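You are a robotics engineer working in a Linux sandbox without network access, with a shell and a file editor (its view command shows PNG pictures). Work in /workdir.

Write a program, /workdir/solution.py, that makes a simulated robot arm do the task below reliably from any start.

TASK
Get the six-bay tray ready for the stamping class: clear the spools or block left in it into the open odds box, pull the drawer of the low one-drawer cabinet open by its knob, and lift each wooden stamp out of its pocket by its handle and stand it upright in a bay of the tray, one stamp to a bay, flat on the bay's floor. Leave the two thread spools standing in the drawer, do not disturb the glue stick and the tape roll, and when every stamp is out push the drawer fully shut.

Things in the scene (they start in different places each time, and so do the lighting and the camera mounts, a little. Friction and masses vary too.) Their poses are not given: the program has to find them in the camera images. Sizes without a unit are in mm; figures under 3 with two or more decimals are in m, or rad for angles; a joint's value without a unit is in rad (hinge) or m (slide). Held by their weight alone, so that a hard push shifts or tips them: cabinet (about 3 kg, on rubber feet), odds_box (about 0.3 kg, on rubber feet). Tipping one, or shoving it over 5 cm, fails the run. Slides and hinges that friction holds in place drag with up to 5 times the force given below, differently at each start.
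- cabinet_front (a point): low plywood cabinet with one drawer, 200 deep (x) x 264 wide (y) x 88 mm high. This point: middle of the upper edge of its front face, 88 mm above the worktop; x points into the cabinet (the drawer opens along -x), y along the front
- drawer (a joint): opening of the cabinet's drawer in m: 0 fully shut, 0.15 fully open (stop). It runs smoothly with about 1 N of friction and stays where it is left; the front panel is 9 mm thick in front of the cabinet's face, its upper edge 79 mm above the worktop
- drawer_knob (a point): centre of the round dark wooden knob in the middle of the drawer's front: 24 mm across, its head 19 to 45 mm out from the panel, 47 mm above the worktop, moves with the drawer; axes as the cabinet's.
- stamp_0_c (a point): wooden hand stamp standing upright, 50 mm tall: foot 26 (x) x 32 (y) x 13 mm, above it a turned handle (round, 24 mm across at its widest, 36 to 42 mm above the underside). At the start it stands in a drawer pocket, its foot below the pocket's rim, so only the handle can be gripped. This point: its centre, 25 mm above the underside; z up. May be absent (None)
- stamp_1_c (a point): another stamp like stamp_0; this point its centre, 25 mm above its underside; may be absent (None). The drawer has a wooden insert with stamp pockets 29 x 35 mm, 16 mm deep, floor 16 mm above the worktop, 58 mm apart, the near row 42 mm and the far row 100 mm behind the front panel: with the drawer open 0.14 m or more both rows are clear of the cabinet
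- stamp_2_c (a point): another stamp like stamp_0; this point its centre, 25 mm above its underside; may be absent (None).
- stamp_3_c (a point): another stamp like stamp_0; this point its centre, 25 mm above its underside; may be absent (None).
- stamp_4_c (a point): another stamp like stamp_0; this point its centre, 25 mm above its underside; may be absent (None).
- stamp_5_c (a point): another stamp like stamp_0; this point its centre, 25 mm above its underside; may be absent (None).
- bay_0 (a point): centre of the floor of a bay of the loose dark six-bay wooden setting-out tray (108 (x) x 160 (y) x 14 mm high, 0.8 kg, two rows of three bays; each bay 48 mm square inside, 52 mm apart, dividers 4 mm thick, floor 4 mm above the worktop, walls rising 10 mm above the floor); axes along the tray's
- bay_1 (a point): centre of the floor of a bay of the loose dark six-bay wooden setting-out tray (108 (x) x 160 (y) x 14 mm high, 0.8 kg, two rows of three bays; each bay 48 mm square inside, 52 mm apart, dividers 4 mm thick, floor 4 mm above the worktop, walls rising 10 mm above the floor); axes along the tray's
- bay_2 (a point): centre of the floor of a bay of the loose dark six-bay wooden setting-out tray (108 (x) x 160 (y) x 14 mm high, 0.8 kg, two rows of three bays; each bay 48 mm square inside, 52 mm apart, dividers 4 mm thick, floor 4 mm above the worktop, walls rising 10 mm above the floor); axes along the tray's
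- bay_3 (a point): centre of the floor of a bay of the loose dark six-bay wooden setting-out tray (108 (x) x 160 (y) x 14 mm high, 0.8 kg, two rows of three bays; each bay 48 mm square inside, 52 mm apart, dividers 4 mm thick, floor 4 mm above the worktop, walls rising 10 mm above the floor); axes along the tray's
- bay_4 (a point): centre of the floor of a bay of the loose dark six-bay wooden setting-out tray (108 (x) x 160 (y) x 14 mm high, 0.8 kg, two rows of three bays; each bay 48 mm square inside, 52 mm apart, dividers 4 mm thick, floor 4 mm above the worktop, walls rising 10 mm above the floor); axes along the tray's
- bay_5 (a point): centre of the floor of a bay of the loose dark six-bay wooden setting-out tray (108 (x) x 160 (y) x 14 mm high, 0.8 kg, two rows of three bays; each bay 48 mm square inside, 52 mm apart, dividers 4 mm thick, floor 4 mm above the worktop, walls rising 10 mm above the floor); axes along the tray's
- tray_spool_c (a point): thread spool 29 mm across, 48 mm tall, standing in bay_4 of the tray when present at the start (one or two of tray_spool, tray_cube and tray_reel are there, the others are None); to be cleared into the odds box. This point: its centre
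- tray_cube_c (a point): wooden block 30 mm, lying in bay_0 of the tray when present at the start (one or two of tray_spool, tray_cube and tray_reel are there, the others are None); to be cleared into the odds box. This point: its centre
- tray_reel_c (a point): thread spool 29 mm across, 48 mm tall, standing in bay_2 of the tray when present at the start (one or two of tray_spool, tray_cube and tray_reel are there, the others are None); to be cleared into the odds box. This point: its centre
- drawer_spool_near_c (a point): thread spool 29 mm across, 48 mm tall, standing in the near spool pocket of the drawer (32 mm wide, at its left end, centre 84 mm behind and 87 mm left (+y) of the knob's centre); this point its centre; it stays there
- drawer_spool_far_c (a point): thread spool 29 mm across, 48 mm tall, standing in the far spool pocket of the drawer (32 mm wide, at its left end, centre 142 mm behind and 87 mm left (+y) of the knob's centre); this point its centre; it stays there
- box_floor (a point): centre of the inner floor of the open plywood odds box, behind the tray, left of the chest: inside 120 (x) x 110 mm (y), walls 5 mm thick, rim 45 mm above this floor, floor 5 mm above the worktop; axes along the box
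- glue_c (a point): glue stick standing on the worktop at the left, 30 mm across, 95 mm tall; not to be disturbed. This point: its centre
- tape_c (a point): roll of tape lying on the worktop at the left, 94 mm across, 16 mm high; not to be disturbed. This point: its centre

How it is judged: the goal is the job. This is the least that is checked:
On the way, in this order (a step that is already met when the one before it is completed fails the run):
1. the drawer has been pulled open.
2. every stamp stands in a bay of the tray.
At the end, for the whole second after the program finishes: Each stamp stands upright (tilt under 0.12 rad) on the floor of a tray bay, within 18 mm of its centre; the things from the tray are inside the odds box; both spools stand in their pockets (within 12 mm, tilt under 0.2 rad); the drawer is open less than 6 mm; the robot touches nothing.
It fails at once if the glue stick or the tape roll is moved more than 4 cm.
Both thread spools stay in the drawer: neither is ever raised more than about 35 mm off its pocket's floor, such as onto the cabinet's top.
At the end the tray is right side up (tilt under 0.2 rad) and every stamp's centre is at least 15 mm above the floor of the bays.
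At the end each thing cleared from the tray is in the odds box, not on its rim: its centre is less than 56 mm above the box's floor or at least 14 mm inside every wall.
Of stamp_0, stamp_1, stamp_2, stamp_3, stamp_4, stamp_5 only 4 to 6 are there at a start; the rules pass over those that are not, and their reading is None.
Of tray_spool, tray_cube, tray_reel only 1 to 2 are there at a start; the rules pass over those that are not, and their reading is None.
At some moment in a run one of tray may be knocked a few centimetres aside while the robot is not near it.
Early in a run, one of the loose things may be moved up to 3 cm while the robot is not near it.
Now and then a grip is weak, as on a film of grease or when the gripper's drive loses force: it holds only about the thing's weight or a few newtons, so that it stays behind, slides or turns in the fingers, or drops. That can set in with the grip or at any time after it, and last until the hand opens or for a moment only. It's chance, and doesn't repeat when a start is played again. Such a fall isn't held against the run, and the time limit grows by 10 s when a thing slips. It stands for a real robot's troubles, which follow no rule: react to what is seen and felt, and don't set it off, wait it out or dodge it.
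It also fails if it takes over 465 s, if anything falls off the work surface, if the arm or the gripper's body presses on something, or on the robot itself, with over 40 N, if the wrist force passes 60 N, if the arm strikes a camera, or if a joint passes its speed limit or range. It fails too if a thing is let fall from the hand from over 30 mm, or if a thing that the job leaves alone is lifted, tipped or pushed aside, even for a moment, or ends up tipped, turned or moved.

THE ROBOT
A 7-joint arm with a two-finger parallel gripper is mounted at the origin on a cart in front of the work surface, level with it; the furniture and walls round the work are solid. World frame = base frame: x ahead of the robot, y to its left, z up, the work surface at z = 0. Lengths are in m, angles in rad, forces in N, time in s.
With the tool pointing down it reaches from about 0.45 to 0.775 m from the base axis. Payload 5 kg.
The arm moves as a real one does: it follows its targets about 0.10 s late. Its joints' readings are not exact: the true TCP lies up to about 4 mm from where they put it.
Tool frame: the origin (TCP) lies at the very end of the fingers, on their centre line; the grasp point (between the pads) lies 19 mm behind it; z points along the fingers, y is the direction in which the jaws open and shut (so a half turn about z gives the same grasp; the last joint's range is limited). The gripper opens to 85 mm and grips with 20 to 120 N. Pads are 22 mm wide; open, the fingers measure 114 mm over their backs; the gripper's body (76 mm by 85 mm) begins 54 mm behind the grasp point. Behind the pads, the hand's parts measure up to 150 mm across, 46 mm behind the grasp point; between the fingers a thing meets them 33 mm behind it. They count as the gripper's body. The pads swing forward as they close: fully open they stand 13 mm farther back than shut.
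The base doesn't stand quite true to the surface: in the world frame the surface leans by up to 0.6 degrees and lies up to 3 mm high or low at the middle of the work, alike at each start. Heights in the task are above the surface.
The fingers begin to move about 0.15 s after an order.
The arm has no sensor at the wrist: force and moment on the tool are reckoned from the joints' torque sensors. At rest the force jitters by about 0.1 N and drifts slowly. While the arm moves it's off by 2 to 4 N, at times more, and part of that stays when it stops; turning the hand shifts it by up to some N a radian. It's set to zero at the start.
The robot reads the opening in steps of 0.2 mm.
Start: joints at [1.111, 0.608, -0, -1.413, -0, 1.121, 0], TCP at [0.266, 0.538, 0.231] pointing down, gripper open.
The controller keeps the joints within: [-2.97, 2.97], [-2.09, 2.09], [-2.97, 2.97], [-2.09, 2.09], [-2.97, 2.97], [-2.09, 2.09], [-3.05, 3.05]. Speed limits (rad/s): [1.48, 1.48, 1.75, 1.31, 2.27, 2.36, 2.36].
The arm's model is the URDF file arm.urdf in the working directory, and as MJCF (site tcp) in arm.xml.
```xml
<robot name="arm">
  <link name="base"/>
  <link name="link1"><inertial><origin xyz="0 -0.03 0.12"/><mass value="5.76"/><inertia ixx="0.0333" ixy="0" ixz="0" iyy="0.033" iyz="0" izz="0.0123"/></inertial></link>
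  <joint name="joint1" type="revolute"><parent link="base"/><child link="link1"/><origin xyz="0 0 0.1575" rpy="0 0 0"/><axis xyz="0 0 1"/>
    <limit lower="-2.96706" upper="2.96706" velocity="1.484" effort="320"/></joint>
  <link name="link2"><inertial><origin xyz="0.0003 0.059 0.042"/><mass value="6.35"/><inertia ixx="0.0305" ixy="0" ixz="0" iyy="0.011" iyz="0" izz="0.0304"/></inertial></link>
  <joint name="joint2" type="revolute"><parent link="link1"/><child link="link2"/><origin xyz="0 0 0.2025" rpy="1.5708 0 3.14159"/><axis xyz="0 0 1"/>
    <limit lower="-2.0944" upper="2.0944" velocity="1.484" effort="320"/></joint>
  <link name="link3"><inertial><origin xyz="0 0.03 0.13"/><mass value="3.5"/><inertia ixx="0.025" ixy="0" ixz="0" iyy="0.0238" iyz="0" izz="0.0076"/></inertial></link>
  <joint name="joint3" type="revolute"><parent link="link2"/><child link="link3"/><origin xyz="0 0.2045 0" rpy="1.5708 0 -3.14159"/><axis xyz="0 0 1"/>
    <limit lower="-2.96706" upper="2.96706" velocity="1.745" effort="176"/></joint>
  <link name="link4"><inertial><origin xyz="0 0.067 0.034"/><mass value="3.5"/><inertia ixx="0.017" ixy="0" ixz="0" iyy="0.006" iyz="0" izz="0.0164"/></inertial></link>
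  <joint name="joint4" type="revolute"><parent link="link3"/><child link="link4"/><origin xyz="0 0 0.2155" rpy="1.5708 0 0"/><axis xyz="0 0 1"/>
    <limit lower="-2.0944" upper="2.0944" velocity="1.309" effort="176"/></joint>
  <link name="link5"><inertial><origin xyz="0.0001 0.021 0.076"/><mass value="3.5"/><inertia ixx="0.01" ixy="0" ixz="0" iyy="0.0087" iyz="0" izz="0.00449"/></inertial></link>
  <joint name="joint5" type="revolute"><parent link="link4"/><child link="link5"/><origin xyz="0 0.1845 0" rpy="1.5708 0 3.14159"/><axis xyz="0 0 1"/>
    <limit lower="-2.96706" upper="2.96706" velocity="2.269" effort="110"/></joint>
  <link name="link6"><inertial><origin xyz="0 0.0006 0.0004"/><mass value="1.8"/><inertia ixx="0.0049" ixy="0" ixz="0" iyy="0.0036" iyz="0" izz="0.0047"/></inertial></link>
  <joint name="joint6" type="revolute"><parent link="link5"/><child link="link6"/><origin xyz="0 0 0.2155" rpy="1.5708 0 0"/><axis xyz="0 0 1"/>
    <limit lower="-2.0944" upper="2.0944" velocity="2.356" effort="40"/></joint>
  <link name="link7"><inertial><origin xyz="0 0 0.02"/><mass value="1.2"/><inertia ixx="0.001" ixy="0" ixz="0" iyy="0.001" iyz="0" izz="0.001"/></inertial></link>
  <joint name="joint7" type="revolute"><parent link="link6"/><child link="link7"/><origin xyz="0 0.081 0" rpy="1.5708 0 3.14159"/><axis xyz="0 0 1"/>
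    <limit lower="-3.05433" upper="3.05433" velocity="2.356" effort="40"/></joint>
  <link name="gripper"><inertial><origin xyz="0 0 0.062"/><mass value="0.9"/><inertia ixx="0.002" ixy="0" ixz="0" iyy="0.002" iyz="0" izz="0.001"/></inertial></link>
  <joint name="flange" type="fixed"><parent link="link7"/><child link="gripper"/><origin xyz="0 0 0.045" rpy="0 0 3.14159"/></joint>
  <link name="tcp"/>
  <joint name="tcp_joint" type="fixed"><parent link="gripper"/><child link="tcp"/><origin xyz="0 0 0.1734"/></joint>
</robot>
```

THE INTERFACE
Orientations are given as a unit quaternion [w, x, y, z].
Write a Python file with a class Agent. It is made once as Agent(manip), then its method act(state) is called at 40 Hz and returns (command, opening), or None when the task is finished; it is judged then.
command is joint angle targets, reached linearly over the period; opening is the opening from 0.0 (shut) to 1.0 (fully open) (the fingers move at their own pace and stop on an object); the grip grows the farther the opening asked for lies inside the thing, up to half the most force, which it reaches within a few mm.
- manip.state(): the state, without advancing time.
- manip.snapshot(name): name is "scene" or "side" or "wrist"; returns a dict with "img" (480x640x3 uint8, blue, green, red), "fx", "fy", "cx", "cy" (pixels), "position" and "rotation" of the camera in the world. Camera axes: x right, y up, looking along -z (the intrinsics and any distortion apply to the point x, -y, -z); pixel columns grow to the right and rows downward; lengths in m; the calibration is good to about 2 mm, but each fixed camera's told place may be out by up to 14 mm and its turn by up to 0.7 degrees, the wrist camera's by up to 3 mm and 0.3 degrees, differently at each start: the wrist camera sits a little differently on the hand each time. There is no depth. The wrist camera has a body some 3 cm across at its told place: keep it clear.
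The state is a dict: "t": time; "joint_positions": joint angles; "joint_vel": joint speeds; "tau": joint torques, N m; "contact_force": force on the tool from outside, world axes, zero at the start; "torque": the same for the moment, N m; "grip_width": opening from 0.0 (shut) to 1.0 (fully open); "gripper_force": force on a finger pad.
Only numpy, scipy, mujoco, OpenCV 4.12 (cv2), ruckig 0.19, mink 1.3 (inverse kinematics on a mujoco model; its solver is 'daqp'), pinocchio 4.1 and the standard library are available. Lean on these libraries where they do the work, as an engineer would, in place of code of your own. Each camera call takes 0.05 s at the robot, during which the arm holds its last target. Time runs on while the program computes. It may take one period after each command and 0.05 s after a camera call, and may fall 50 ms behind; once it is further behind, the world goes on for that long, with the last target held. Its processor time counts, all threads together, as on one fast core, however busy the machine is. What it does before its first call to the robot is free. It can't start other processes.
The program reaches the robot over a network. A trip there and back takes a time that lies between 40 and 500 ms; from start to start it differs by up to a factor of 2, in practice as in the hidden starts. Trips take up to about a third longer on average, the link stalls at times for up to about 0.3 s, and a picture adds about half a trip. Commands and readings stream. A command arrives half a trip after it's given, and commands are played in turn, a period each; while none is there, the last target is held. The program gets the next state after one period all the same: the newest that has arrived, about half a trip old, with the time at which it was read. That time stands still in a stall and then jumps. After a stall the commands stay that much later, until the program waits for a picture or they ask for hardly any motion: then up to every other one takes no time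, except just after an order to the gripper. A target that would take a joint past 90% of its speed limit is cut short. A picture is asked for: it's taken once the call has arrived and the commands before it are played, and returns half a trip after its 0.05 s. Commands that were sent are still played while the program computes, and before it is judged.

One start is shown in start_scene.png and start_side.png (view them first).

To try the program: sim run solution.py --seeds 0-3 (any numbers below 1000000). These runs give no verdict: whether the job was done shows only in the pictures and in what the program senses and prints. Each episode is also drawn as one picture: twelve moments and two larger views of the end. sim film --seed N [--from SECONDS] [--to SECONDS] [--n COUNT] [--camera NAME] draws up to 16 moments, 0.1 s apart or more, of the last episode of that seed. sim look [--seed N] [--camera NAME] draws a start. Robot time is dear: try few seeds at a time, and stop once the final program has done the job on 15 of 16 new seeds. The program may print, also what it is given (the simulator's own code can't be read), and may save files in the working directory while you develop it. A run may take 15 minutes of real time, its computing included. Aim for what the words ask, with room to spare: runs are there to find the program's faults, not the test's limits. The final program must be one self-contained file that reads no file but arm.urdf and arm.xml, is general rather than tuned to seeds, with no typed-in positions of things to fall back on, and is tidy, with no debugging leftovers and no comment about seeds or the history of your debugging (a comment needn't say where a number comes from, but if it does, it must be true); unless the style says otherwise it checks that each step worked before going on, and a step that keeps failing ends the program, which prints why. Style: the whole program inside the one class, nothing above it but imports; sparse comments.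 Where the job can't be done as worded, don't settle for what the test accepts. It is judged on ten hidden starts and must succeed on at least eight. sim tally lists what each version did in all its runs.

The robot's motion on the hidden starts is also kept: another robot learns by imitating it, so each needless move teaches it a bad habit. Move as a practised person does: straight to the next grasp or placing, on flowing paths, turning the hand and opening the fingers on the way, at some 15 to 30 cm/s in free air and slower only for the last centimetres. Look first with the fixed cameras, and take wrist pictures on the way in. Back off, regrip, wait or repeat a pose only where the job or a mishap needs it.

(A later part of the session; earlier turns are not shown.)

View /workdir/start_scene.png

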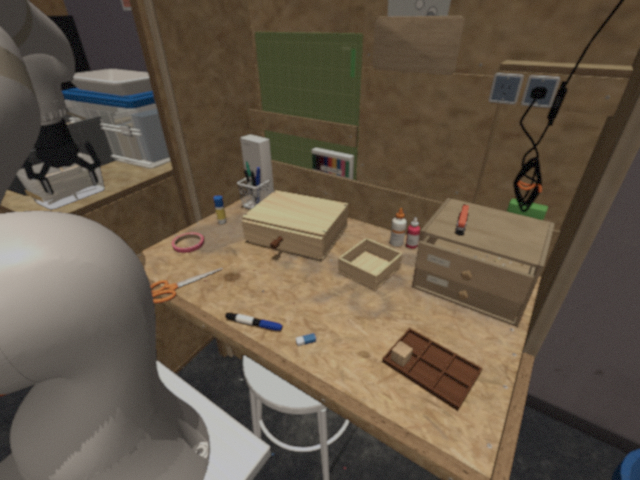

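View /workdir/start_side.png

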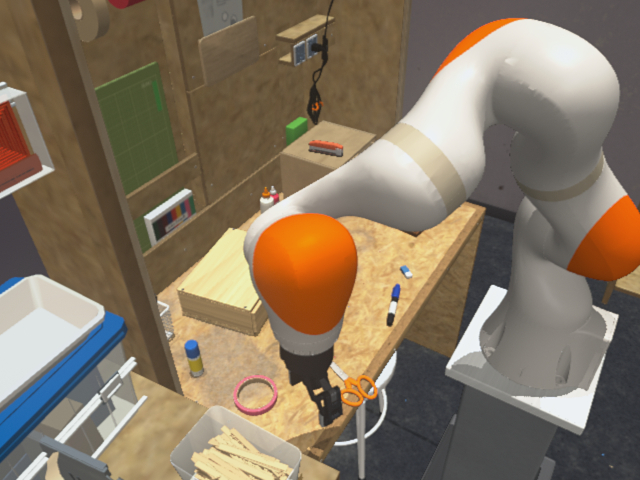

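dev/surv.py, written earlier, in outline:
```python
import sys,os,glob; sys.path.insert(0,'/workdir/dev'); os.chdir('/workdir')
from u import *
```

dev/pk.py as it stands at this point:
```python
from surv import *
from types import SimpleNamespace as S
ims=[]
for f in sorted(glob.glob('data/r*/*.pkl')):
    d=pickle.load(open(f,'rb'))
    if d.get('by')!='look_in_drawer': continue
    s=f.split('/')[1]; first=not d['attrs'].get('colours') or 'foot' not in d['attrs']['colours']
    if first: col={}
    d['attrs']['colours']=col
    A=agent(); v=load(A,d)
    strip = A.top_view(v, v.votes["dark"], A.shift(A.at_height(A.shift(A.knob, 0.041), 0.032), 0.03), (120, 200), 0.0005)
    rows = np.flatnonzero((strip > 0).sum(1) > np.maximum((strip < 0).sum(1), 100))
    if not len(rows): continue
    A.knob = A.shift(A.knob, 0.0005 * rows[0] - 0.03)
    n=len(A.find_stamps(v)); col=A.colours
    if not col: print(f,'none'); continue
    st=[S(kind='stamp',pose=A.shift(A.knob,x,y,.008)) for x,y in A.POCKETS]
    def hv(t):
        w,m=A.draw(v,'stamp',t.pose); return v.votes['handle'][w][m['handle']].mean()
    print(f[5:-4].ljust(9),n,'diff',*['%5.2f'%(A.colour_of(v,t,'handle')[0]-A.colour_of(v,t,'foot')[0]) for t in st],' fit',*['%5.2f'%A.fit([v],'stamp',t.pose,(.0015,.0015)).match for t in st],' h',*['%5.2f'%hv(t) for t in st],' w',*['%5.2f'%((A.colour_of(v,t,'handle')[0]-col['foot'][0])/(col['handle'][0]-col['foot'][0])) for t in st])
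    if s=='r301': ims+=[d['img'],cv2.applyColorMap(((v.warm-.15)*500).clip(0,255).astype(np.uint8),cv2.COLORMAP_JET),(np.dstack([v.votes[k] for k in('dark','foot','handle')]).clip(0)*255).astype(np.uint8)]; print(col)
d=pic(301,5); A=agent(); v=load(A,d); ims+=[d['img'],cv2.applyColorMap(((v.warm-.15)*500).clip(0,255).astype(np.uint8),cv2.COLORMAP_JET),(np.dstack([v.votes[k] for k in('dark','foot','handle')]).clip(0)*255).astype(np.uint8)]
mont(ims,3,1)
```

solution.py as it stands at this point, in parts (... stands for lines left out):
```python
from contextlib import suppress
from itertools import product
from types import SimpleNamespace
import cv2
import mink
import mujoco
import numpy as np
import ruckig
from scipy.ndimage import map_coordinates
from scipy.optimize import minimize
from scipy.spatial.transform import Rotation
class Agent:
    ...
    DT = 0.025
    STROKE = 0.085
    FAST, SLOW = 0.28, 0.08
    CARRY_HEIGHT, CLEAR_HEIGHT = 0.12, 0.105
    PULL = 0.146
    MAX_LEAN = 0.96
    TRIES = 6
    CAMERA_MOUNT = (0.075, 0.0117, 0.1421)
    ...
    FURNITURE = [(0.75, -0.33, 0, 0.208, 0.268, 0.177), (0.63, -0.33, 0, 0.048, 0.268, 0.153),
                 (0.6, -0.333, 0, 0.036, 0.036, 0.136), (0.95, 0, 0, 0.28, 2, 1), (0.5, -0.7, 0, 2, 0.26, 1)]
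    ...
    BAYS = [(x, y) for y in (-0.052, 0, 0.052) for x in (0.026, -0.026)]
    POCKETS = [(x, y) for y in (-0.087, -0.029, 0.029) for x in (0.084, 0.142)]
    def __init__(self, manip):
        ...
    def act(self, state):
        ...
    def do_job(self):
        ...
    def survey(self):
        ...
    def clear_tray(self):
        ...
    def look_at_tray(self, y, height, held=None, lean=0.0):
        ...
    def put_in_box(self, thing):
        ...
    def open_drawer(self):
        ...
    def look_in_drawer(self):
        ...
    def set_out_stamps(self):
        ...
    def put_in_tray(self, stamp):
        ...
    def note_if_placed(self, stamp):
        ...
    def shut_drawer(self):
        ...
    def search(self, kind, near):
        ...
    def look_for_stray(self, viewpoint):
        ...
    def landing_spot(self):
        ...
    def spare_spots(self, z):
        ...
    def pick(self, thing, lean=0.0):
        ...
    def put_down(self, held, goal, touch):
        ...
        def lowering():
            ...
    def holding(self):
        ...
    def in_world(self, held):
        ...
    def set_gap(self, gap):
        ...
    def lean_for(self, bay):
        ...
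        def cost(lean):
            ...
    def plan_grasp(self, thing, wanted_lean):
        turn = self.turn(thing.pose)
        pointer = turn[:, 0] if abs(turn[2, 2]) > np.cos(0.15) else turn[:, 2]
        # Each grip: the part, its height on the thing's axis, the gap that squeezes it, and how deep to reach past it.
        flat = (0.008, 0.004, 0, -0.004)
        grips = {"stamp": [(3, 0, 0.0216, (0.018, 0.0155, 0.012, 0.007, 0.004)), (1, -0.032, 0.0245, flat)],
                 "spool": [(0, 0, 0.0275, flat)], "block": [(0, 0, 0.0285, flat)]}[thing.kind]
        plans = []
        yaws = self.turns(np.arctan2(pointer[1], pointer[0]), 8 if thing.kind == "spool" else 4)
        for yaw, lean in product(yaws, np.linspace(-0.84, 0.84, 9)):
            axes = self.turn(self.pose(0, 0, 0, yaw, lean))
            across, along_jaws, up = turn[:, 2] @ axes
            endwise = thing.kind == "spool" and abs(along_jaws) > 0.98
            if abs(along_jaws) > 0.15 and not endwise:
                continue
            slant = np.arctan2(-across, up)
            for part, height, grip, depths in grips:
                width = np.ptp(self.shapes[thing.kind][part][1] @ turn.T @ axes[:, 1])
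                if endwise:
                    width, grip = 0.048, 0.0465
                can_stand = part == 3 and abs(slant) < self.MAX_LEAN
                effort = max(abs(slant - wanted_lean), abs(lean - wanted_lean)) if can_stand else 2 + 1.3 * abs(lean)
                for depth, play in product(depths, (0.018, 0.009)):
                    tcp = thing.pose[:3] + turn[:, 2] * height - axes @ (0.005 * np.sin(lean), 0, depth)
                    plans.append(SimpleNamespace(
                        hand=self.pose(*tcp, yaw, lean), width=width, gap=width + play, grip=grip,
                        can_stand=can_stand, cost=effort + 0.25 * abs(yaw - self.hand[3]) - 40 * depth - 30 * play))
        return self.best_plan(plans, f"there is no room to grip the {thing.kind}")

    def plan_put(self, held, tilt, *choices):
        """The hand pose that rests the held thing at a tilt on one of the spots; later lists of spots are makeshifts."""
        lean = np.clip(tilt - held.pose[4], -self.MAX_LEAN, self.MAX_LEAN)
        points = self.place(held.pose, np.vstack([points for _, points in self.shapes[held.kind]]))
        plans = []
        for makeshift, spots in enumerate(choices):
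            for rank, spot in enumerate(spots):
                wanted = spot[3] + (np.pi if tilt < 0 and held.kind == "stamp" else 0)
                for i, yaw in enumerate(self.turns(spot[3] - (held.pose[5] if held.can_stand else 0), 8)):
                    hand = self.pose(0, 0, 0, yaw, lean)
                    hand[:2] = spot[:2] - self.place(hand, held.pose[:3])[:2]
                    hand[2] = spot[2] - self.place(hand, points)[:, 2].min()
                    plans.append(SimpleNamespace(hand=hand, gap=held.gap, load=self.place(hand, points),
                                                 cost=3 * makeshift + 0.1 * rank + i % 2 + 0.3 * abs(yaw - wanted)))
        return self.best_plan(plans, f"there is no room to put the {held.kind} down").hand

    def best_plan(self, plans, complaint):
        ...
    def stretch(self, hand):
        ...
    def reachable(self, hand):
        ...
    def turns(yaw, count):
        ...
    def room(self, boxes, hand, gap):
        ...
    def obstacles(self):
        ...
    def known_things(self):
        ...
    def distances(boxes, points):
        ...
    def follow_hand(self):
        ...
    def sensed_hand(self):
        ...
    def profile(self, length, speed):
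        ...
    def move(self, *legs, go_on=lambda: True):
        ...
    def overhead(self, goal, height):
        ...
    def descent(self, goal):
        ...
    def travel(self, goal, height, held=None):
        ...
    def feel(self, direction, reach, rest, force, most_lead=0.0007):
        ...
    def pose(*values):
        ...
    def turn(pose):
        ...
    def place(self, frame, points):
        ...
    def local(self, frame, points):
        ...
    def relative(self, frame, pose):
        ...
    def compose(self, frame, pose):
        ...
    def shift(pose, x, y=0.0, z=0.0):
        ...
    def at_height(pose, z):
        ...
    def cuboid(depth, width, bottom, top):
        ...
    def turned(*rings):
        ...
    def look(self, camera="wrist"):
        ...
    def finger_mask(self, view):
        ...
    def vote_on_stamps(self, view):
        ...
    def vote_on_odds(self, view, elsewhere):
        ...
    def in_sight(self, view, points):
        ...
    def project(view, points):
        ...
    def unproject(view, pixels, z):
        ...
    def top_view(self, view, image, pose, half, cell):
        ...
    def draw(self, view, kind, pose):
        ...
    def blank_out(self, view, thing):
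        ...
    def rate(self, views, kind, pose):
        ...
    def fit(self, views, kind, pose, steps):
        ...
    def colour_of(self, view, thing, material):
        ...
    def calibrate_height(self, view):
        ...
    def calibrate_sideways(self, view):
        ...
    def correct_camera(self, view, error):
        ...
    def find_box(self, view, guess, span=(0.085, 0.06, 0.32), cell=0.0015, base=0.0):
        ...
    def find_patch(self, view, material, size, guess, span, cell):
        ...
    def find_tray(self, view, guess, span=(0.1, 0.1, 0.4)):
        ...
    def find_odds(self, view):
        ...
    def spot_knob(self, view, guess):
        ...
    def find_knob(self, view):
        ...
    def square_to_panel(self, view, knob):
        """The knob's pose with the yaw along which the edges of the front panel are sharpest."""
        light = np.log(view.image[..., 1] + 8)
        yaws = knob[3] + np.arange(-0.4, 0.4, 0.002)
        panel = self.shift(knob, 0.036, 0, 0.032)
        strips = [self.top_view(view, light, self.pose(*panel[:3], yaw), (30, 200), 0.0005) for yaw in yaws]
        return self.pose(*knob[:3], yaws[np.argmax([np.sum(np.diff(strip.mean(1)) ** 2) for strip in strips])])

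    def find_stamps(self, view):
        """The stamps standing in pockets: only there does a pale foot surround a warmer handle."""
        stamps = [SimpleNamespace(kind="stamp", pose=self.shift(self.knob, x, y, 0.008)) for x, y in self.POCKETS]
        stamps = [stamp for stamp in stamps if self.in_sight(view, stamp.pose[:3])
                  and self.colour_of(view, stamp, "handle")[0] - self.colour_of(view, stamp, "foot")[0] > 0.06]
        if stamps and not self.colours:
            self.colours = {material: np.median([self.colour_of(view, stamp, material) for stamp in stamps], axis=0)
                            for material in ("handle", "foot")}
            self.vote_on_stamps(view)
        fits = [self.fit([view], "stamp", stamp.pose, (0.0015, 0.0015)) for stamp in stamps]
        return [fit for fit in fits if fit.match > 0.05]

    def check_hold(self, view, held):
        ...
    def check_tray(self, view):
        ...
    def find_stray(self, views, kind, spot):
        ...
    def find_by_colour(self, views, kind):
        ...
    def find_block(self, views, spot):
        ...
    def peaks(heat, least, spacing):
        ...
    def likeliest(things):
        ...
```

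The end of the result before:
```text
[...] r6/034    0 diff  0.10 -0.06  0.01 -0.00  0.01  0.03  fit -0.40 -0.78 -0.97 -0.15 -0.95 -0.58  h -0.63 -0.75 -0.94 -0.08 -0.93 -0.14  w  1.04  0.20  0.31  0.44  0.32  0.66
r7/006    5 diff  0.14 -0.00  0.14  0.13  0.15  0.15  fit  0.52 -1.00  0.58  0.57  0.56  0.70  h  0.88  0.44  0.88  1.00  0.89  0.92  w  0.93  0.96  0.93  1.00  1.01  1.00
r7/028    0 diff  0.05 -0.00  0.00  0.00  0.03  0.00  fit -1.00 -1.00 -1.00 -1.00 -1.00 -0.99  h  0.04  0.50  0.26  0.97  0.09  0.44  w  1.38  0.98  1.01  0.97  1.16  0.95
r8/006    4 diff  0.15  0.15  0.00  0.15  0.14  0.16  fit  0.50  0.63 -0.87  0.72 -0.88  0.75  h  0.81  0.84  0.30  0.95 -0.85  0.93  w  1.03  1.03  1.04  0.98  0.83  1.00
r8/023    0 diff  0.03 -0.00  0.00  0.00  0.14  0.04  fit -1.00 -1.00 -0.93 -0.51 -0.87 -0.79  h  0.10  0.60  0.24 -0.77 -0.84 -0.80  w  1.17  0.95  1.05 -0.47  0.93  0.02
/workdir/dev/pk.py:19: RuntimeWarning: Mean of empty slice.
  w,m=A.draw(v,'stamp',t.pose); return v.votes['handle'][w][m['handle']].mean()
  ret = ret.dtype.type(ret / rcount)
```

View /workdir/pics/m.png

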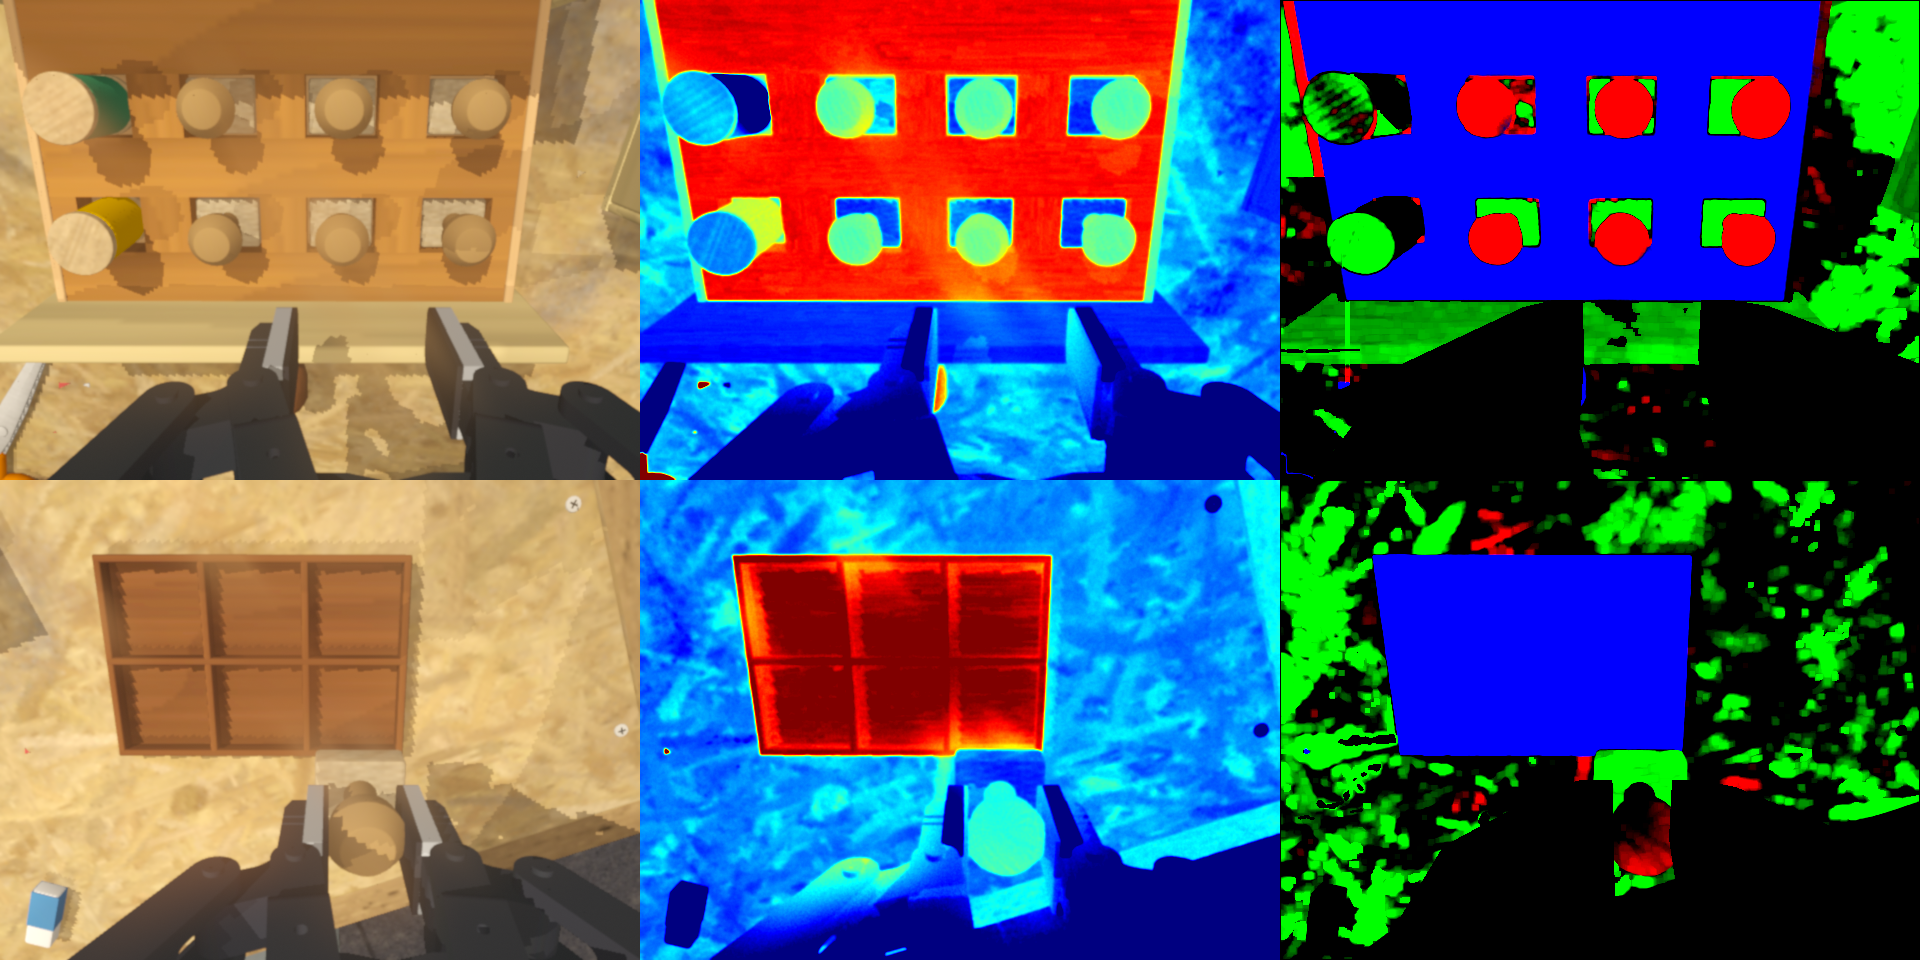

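```bash
cd /workdir && cp solution.py dev/v22.py && python - <<'E'
s=open('solution.py').read()
def rep(a,b):
    global s
    assert s.count(a)==1,a
    s=s.replace(a,b)
a=s.index("    def find_stamps("); b=s.index("        if stamps and not self.colours:")
s=s[:a]+'''    def bulb_contrast(self, view, pose):
        """How much the colour changes across nearly all of a bulb's outline, at the best place near the pose."""
        top = self.top_view(view, view.warm, pose, (40, 40), 0.0005)
        centres = np.mgrid[34:47, 34:47].reshape(2, -1, 1)
        angles = np.arange(40) * np.pi / 20
        ring = np.array([[np.cos(angles)], [np.sin(angles)]])
        outer, inner = (map_coordinates(top, centres + radius * ring, order=1) for radius in (28, 22))
        return np.percentile(np.abs(outer - inner), 25, axis=1).max()

    def find_stamps(self, view):
        """The stamps standing in pockets. The first ones seen give the colours of handle and foot."""
        pockets = [self.shift(self.knob, x, y, 0.008) for x, y in self.POCKETS]
        stamps = [SimpleNamespace(kind="stamp", pose=pose) for pose in pockets
                  if self.in_sight(view, pose[:3]) and self.bulb_contrast(view, pose) > 0.04]
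'''+s[b:]
rep("""        return [fit for fit in fits if fit.match > 0.05]
""","""        # A smudge on the lens can spoil the colours, and with them the fit.
        return [fit if fit.match > 0.1 else self.rate([view], "stamp", stamp.pose) for fit, stamp in zip(fits, stamps)]
""")
rep("""        plans = []
        for makeshift""","""        points = np.vstack([points, (points + points.mean(0)) / 2])
        plans = []
        for makeshift""")
open('solution.py','w').write(s)
s=open('dev/pk.py').read()
a=s.index("    print(f[5:-4]")
s=s[:a]+"""    for i,t in enumerate(st):
        if A.in_sight(v,t.pose[:3]):
            ft=A.fit([v],'stamp',t.pose,(.0015,.0015))
            (P if ft.match>.2 or s=='r301' else N).append((round(float(A.bulb_contrast(v,t.pose)),3),f[5:-4],i,np.round((ft.pose-t.pose)[:2]*1000,1).tolist()))
print(len(P),*sorted(P)[:6],sep='\\n'); print(len(N),*sorted(N)[-8:],sep='\\n'); print(np.percentile(np.abs([p[3] for p in P]),[50,95,100],axis=0))
"""
rep("ims=[]","P,N=[],[]")
open('dev/pk2.py','w').write(s)
E
cd dev; python pk2.py
```

```text
114
(0.105, 'r301/004', 2, [-1.5, -0.2])
(0.105, 'r301/004', 3, [-0.3, -0.2])
(0.106, 'r301/004', 5, [-0.3, 0.4])
(0.109, 'r3/008', 3, [-0.8, 0.0])
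(0.11, 'r111/006', 3, [-0.8, -0.3])
(0.112, 'r1/008', 2, [-1.6, -0.5])
141
(0.039, 'r6/034', 3, [0.8, -1.5])
(0.039, 'r6/034', 5, [3.1, -3.9])
(0.044, 'r2/035', 3, [-0.0, 4.0])
(0.046, 'r8/023', 5, [-0.1, 2.3])
(0.047, 'r22/012', 5, [0.5, 2.1])
(0.048, 'r6/034', 1, [-0.7, -8.7])
(0.122, 'r8/023', 3, [-1.6, -7.2])
(0.174, 'r22/012', 3, [1.4, -11.2])
[[0.9   0.6  ]
 [1.835 1.535]
 [3.1   1.7  ]]
```

```bash
cd /workdir && python - <<'E'
s=open('solution.py').read()
def rep(a,b):
    global s
    assert s.count(a)==1,a
    s=s.replace(a,b)
rep("""        outer, inner = (map_coordinates(top, centres + radius * ring, order=1) for radius in (28, 22))
        return np.percentile(np.abs(outer - inner), 25, axis=1).max()
""","""        outer, inner, core = (map_coordinates(top, centres + radius * ring, order=1) for radius in (28, 22, 12))
        return np.percentile(np.abs(outer - inner) - np.abs(inner - core), 25, axis=1).max()
""")
open('solution.py','w').write(s)
E
cd dev; python pk2.py; python - <<'E'
from surv import *
ims=[]
for s,n in((8,23),(22,12)):
    d=pic(s,n); d['attrs']['colours']={}; A=agent(); v=load(A,d); ims+=[d['img'],cv2.applyColorMap(((v.warm)*400).clip(0,255).astype(np.uint8),cv2.COLORMAP_JET)]
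mont(ims,2,1)
E
```

View /workdir/pics/m.png

```text
114
(0.079, 'r301/004', 5, [-0.3, 0.4])
(0.08, 'r301/004', 2, [-1.5, -0.2])
(0.085, 'r1/008', 2, [-1.6, -0.5])
(0.094, 'r100/006', 3, [-0.5, -0.4])
(0.096, 'r111/006', 3, [-0.8, -0.3])
(0.098, 'r301/004', 3, [-0.3, -0.2])
141
(0.009, 'r100/015', 3, [1.6, -2.7])
(0.009, 'r16/010', 3, [1.1, -2.2])
(0.009, 'r21/014', 3, [0.6, -2.1])
(0.011, 'r16/004', 3, [0.7, -1.4])
(0.018, 'r2/035', 3, [-0.0, 4.0])
(0.026, 'r15/011', 3, [1.2, 4.4])
(0.049, 'r8/023', 3, [-1.6, -7.2])
(0.109, 'r22/012', 3, [1.4, -11.2])
[[0.9   0.6  ]
 [1.835 1.535]
 [3.1   1.7  ]]
```

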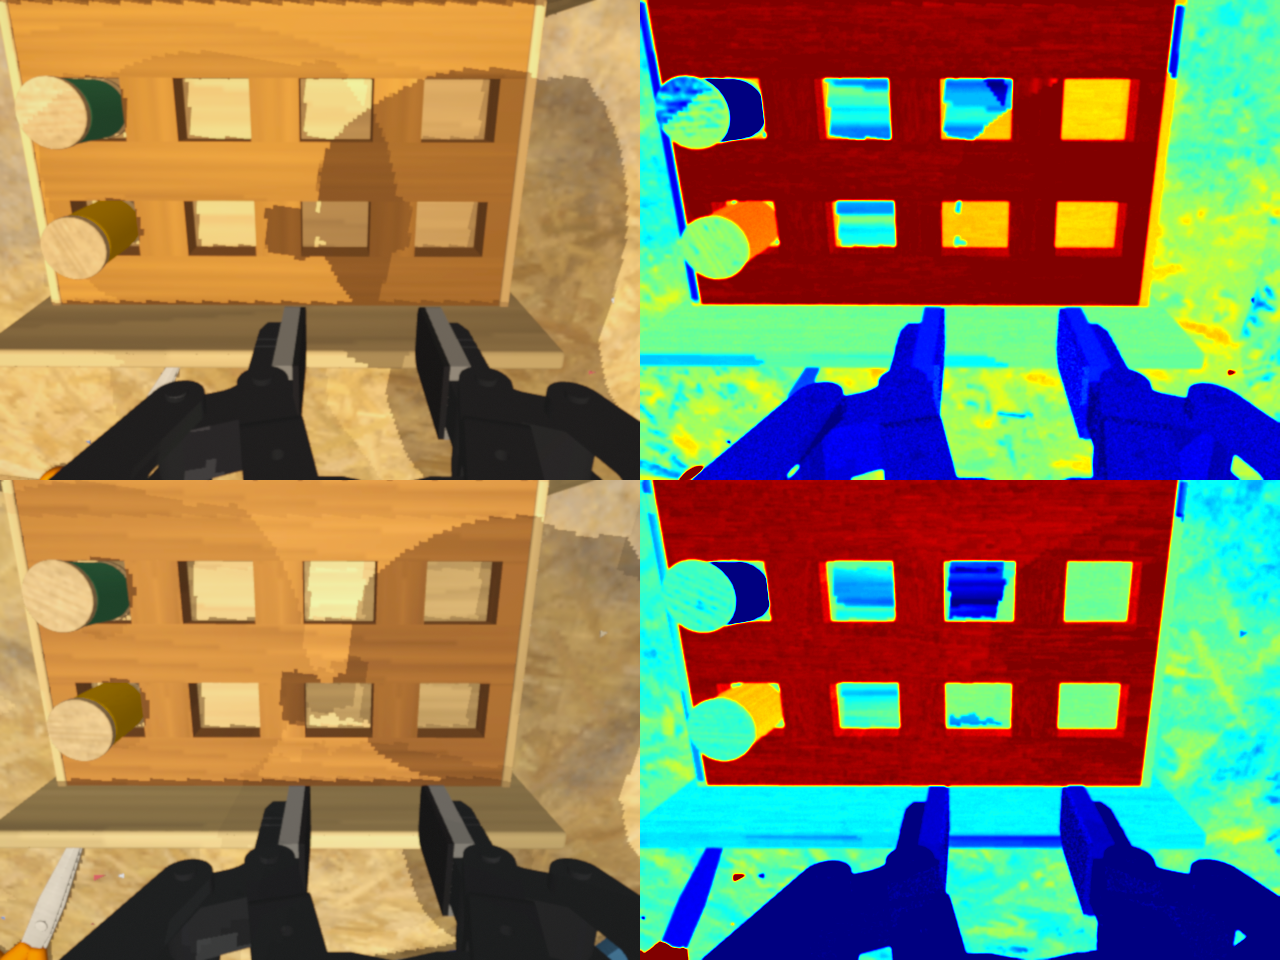

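```bash
cd /workdir && python - <<'E'
s=open('solution.py').read()
a=s.index("    def bulb_contrast("); b=s.index("    def find_stamps(")
s=s[:a]+'''    def bulb_contrast(self, view, pose):
        """How clearly a bulb's outline shows near the pose: it is paler than the insert and warmer than the foot."""
        warm, dark = (self.top_view(view, layer, pose, (40, 40), 0.0005) for layer in (view.warm, view.votes["dark"]))
        centres = np.mgrid[34:47, 34:47].reshape(2, -1, 1)
        angles = np.arange(40) * np.pi / 20
        ring = np.array([[np.cos(angles)], [np.sin(angles)]])
        outer, inner, core = (map_coordinates(warm, centres + radius * ring, order=1) for radius in (28, 22, 12))
        step = (outer - inner) * np.sign(map_coordinates(dark, centres + 28 * ring, order=1))
        return np.percentile(step - np.abs(inner - core), 25, axis=1).max()

'''+s[b:]
open('solution.py','w').write(s)
E
cd dev; python pk2.py; for p in 33; do sed -i "s/core), 25, axis/core), $p, axis/" ../solution.py; python pk2.py; done
```

```text
114
(0.079, 'r301/004', 5, [-0.3, 0.4])
(0.08, 'r301/004', 2, [-1.5, -0.2])
(0.085, 'r1/008', 2, [-1.6, -0.5])
(0.094, 'r100/006', 3, [-0.5, -0.4])
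(0.096, 'r111/006', 3, [-0.8, -0.3])
(0.098, 'r301/004', 3, [-0.3, -0.2])
141
(-0.002, 'r110/013', 3, [1.4, -0.7])
(-0.002, 'r12/012', 5, [1.1, -6.6])
(-0.002, 'r19/008', 3, [1.1, -1.3])
(-0.002, 'r19/022', 5, [0.9, -7.0])
(-0.001, 'r12/012', 3, [1.5, -1.5])
(-0.001, 'r16/004', 3, [0.7, -1.4])
(-0.001, 'r7/028', 3, [1.7, 1.4])
(0.002, 'r12/006', 3, [1.8, -0.4])
[[0.9   0.6  ]
 [1.835 1.535]
 [3.1   1.7  ]]
114
(0.084, 'r301/004', 2, [-1.5, -0.2])
(0.092, 'r1/008', 2, [-1.6, -0.5])
(0.095, 'r301/004', 5, [-0.3, 0.4])
(0.11, 'r100/006', 3, [-0.5, -0.4])
(0.11, 'r15/004', 3, [0.4, 0.1])
(0.11, 'r301/004', 3, [-0.3, -0.2])
141
(-0.0, 'r19/022', 5, [0.9, -7.0])
(-0.0, 'r21/014', 3, [0.6, -2.1])
(0.001, 'r12/012', 5, [1.1, -6.6])
(0.001, 'r16/004', 3, [0.7, -1.4])
(0.001, 'r19/022', 3, [1.3, -0.4])
(0.001, 'r7/028', 3, [1.7, 1.4])
(0.004, 'r12/006', 3, [1.8, -0.4])
(0.006, 'r12/012', 3, [1.5, -1.5])
[[0.9   0.6  ]
 [1.835 1.535]
 [3.1   1.7  ]]
```

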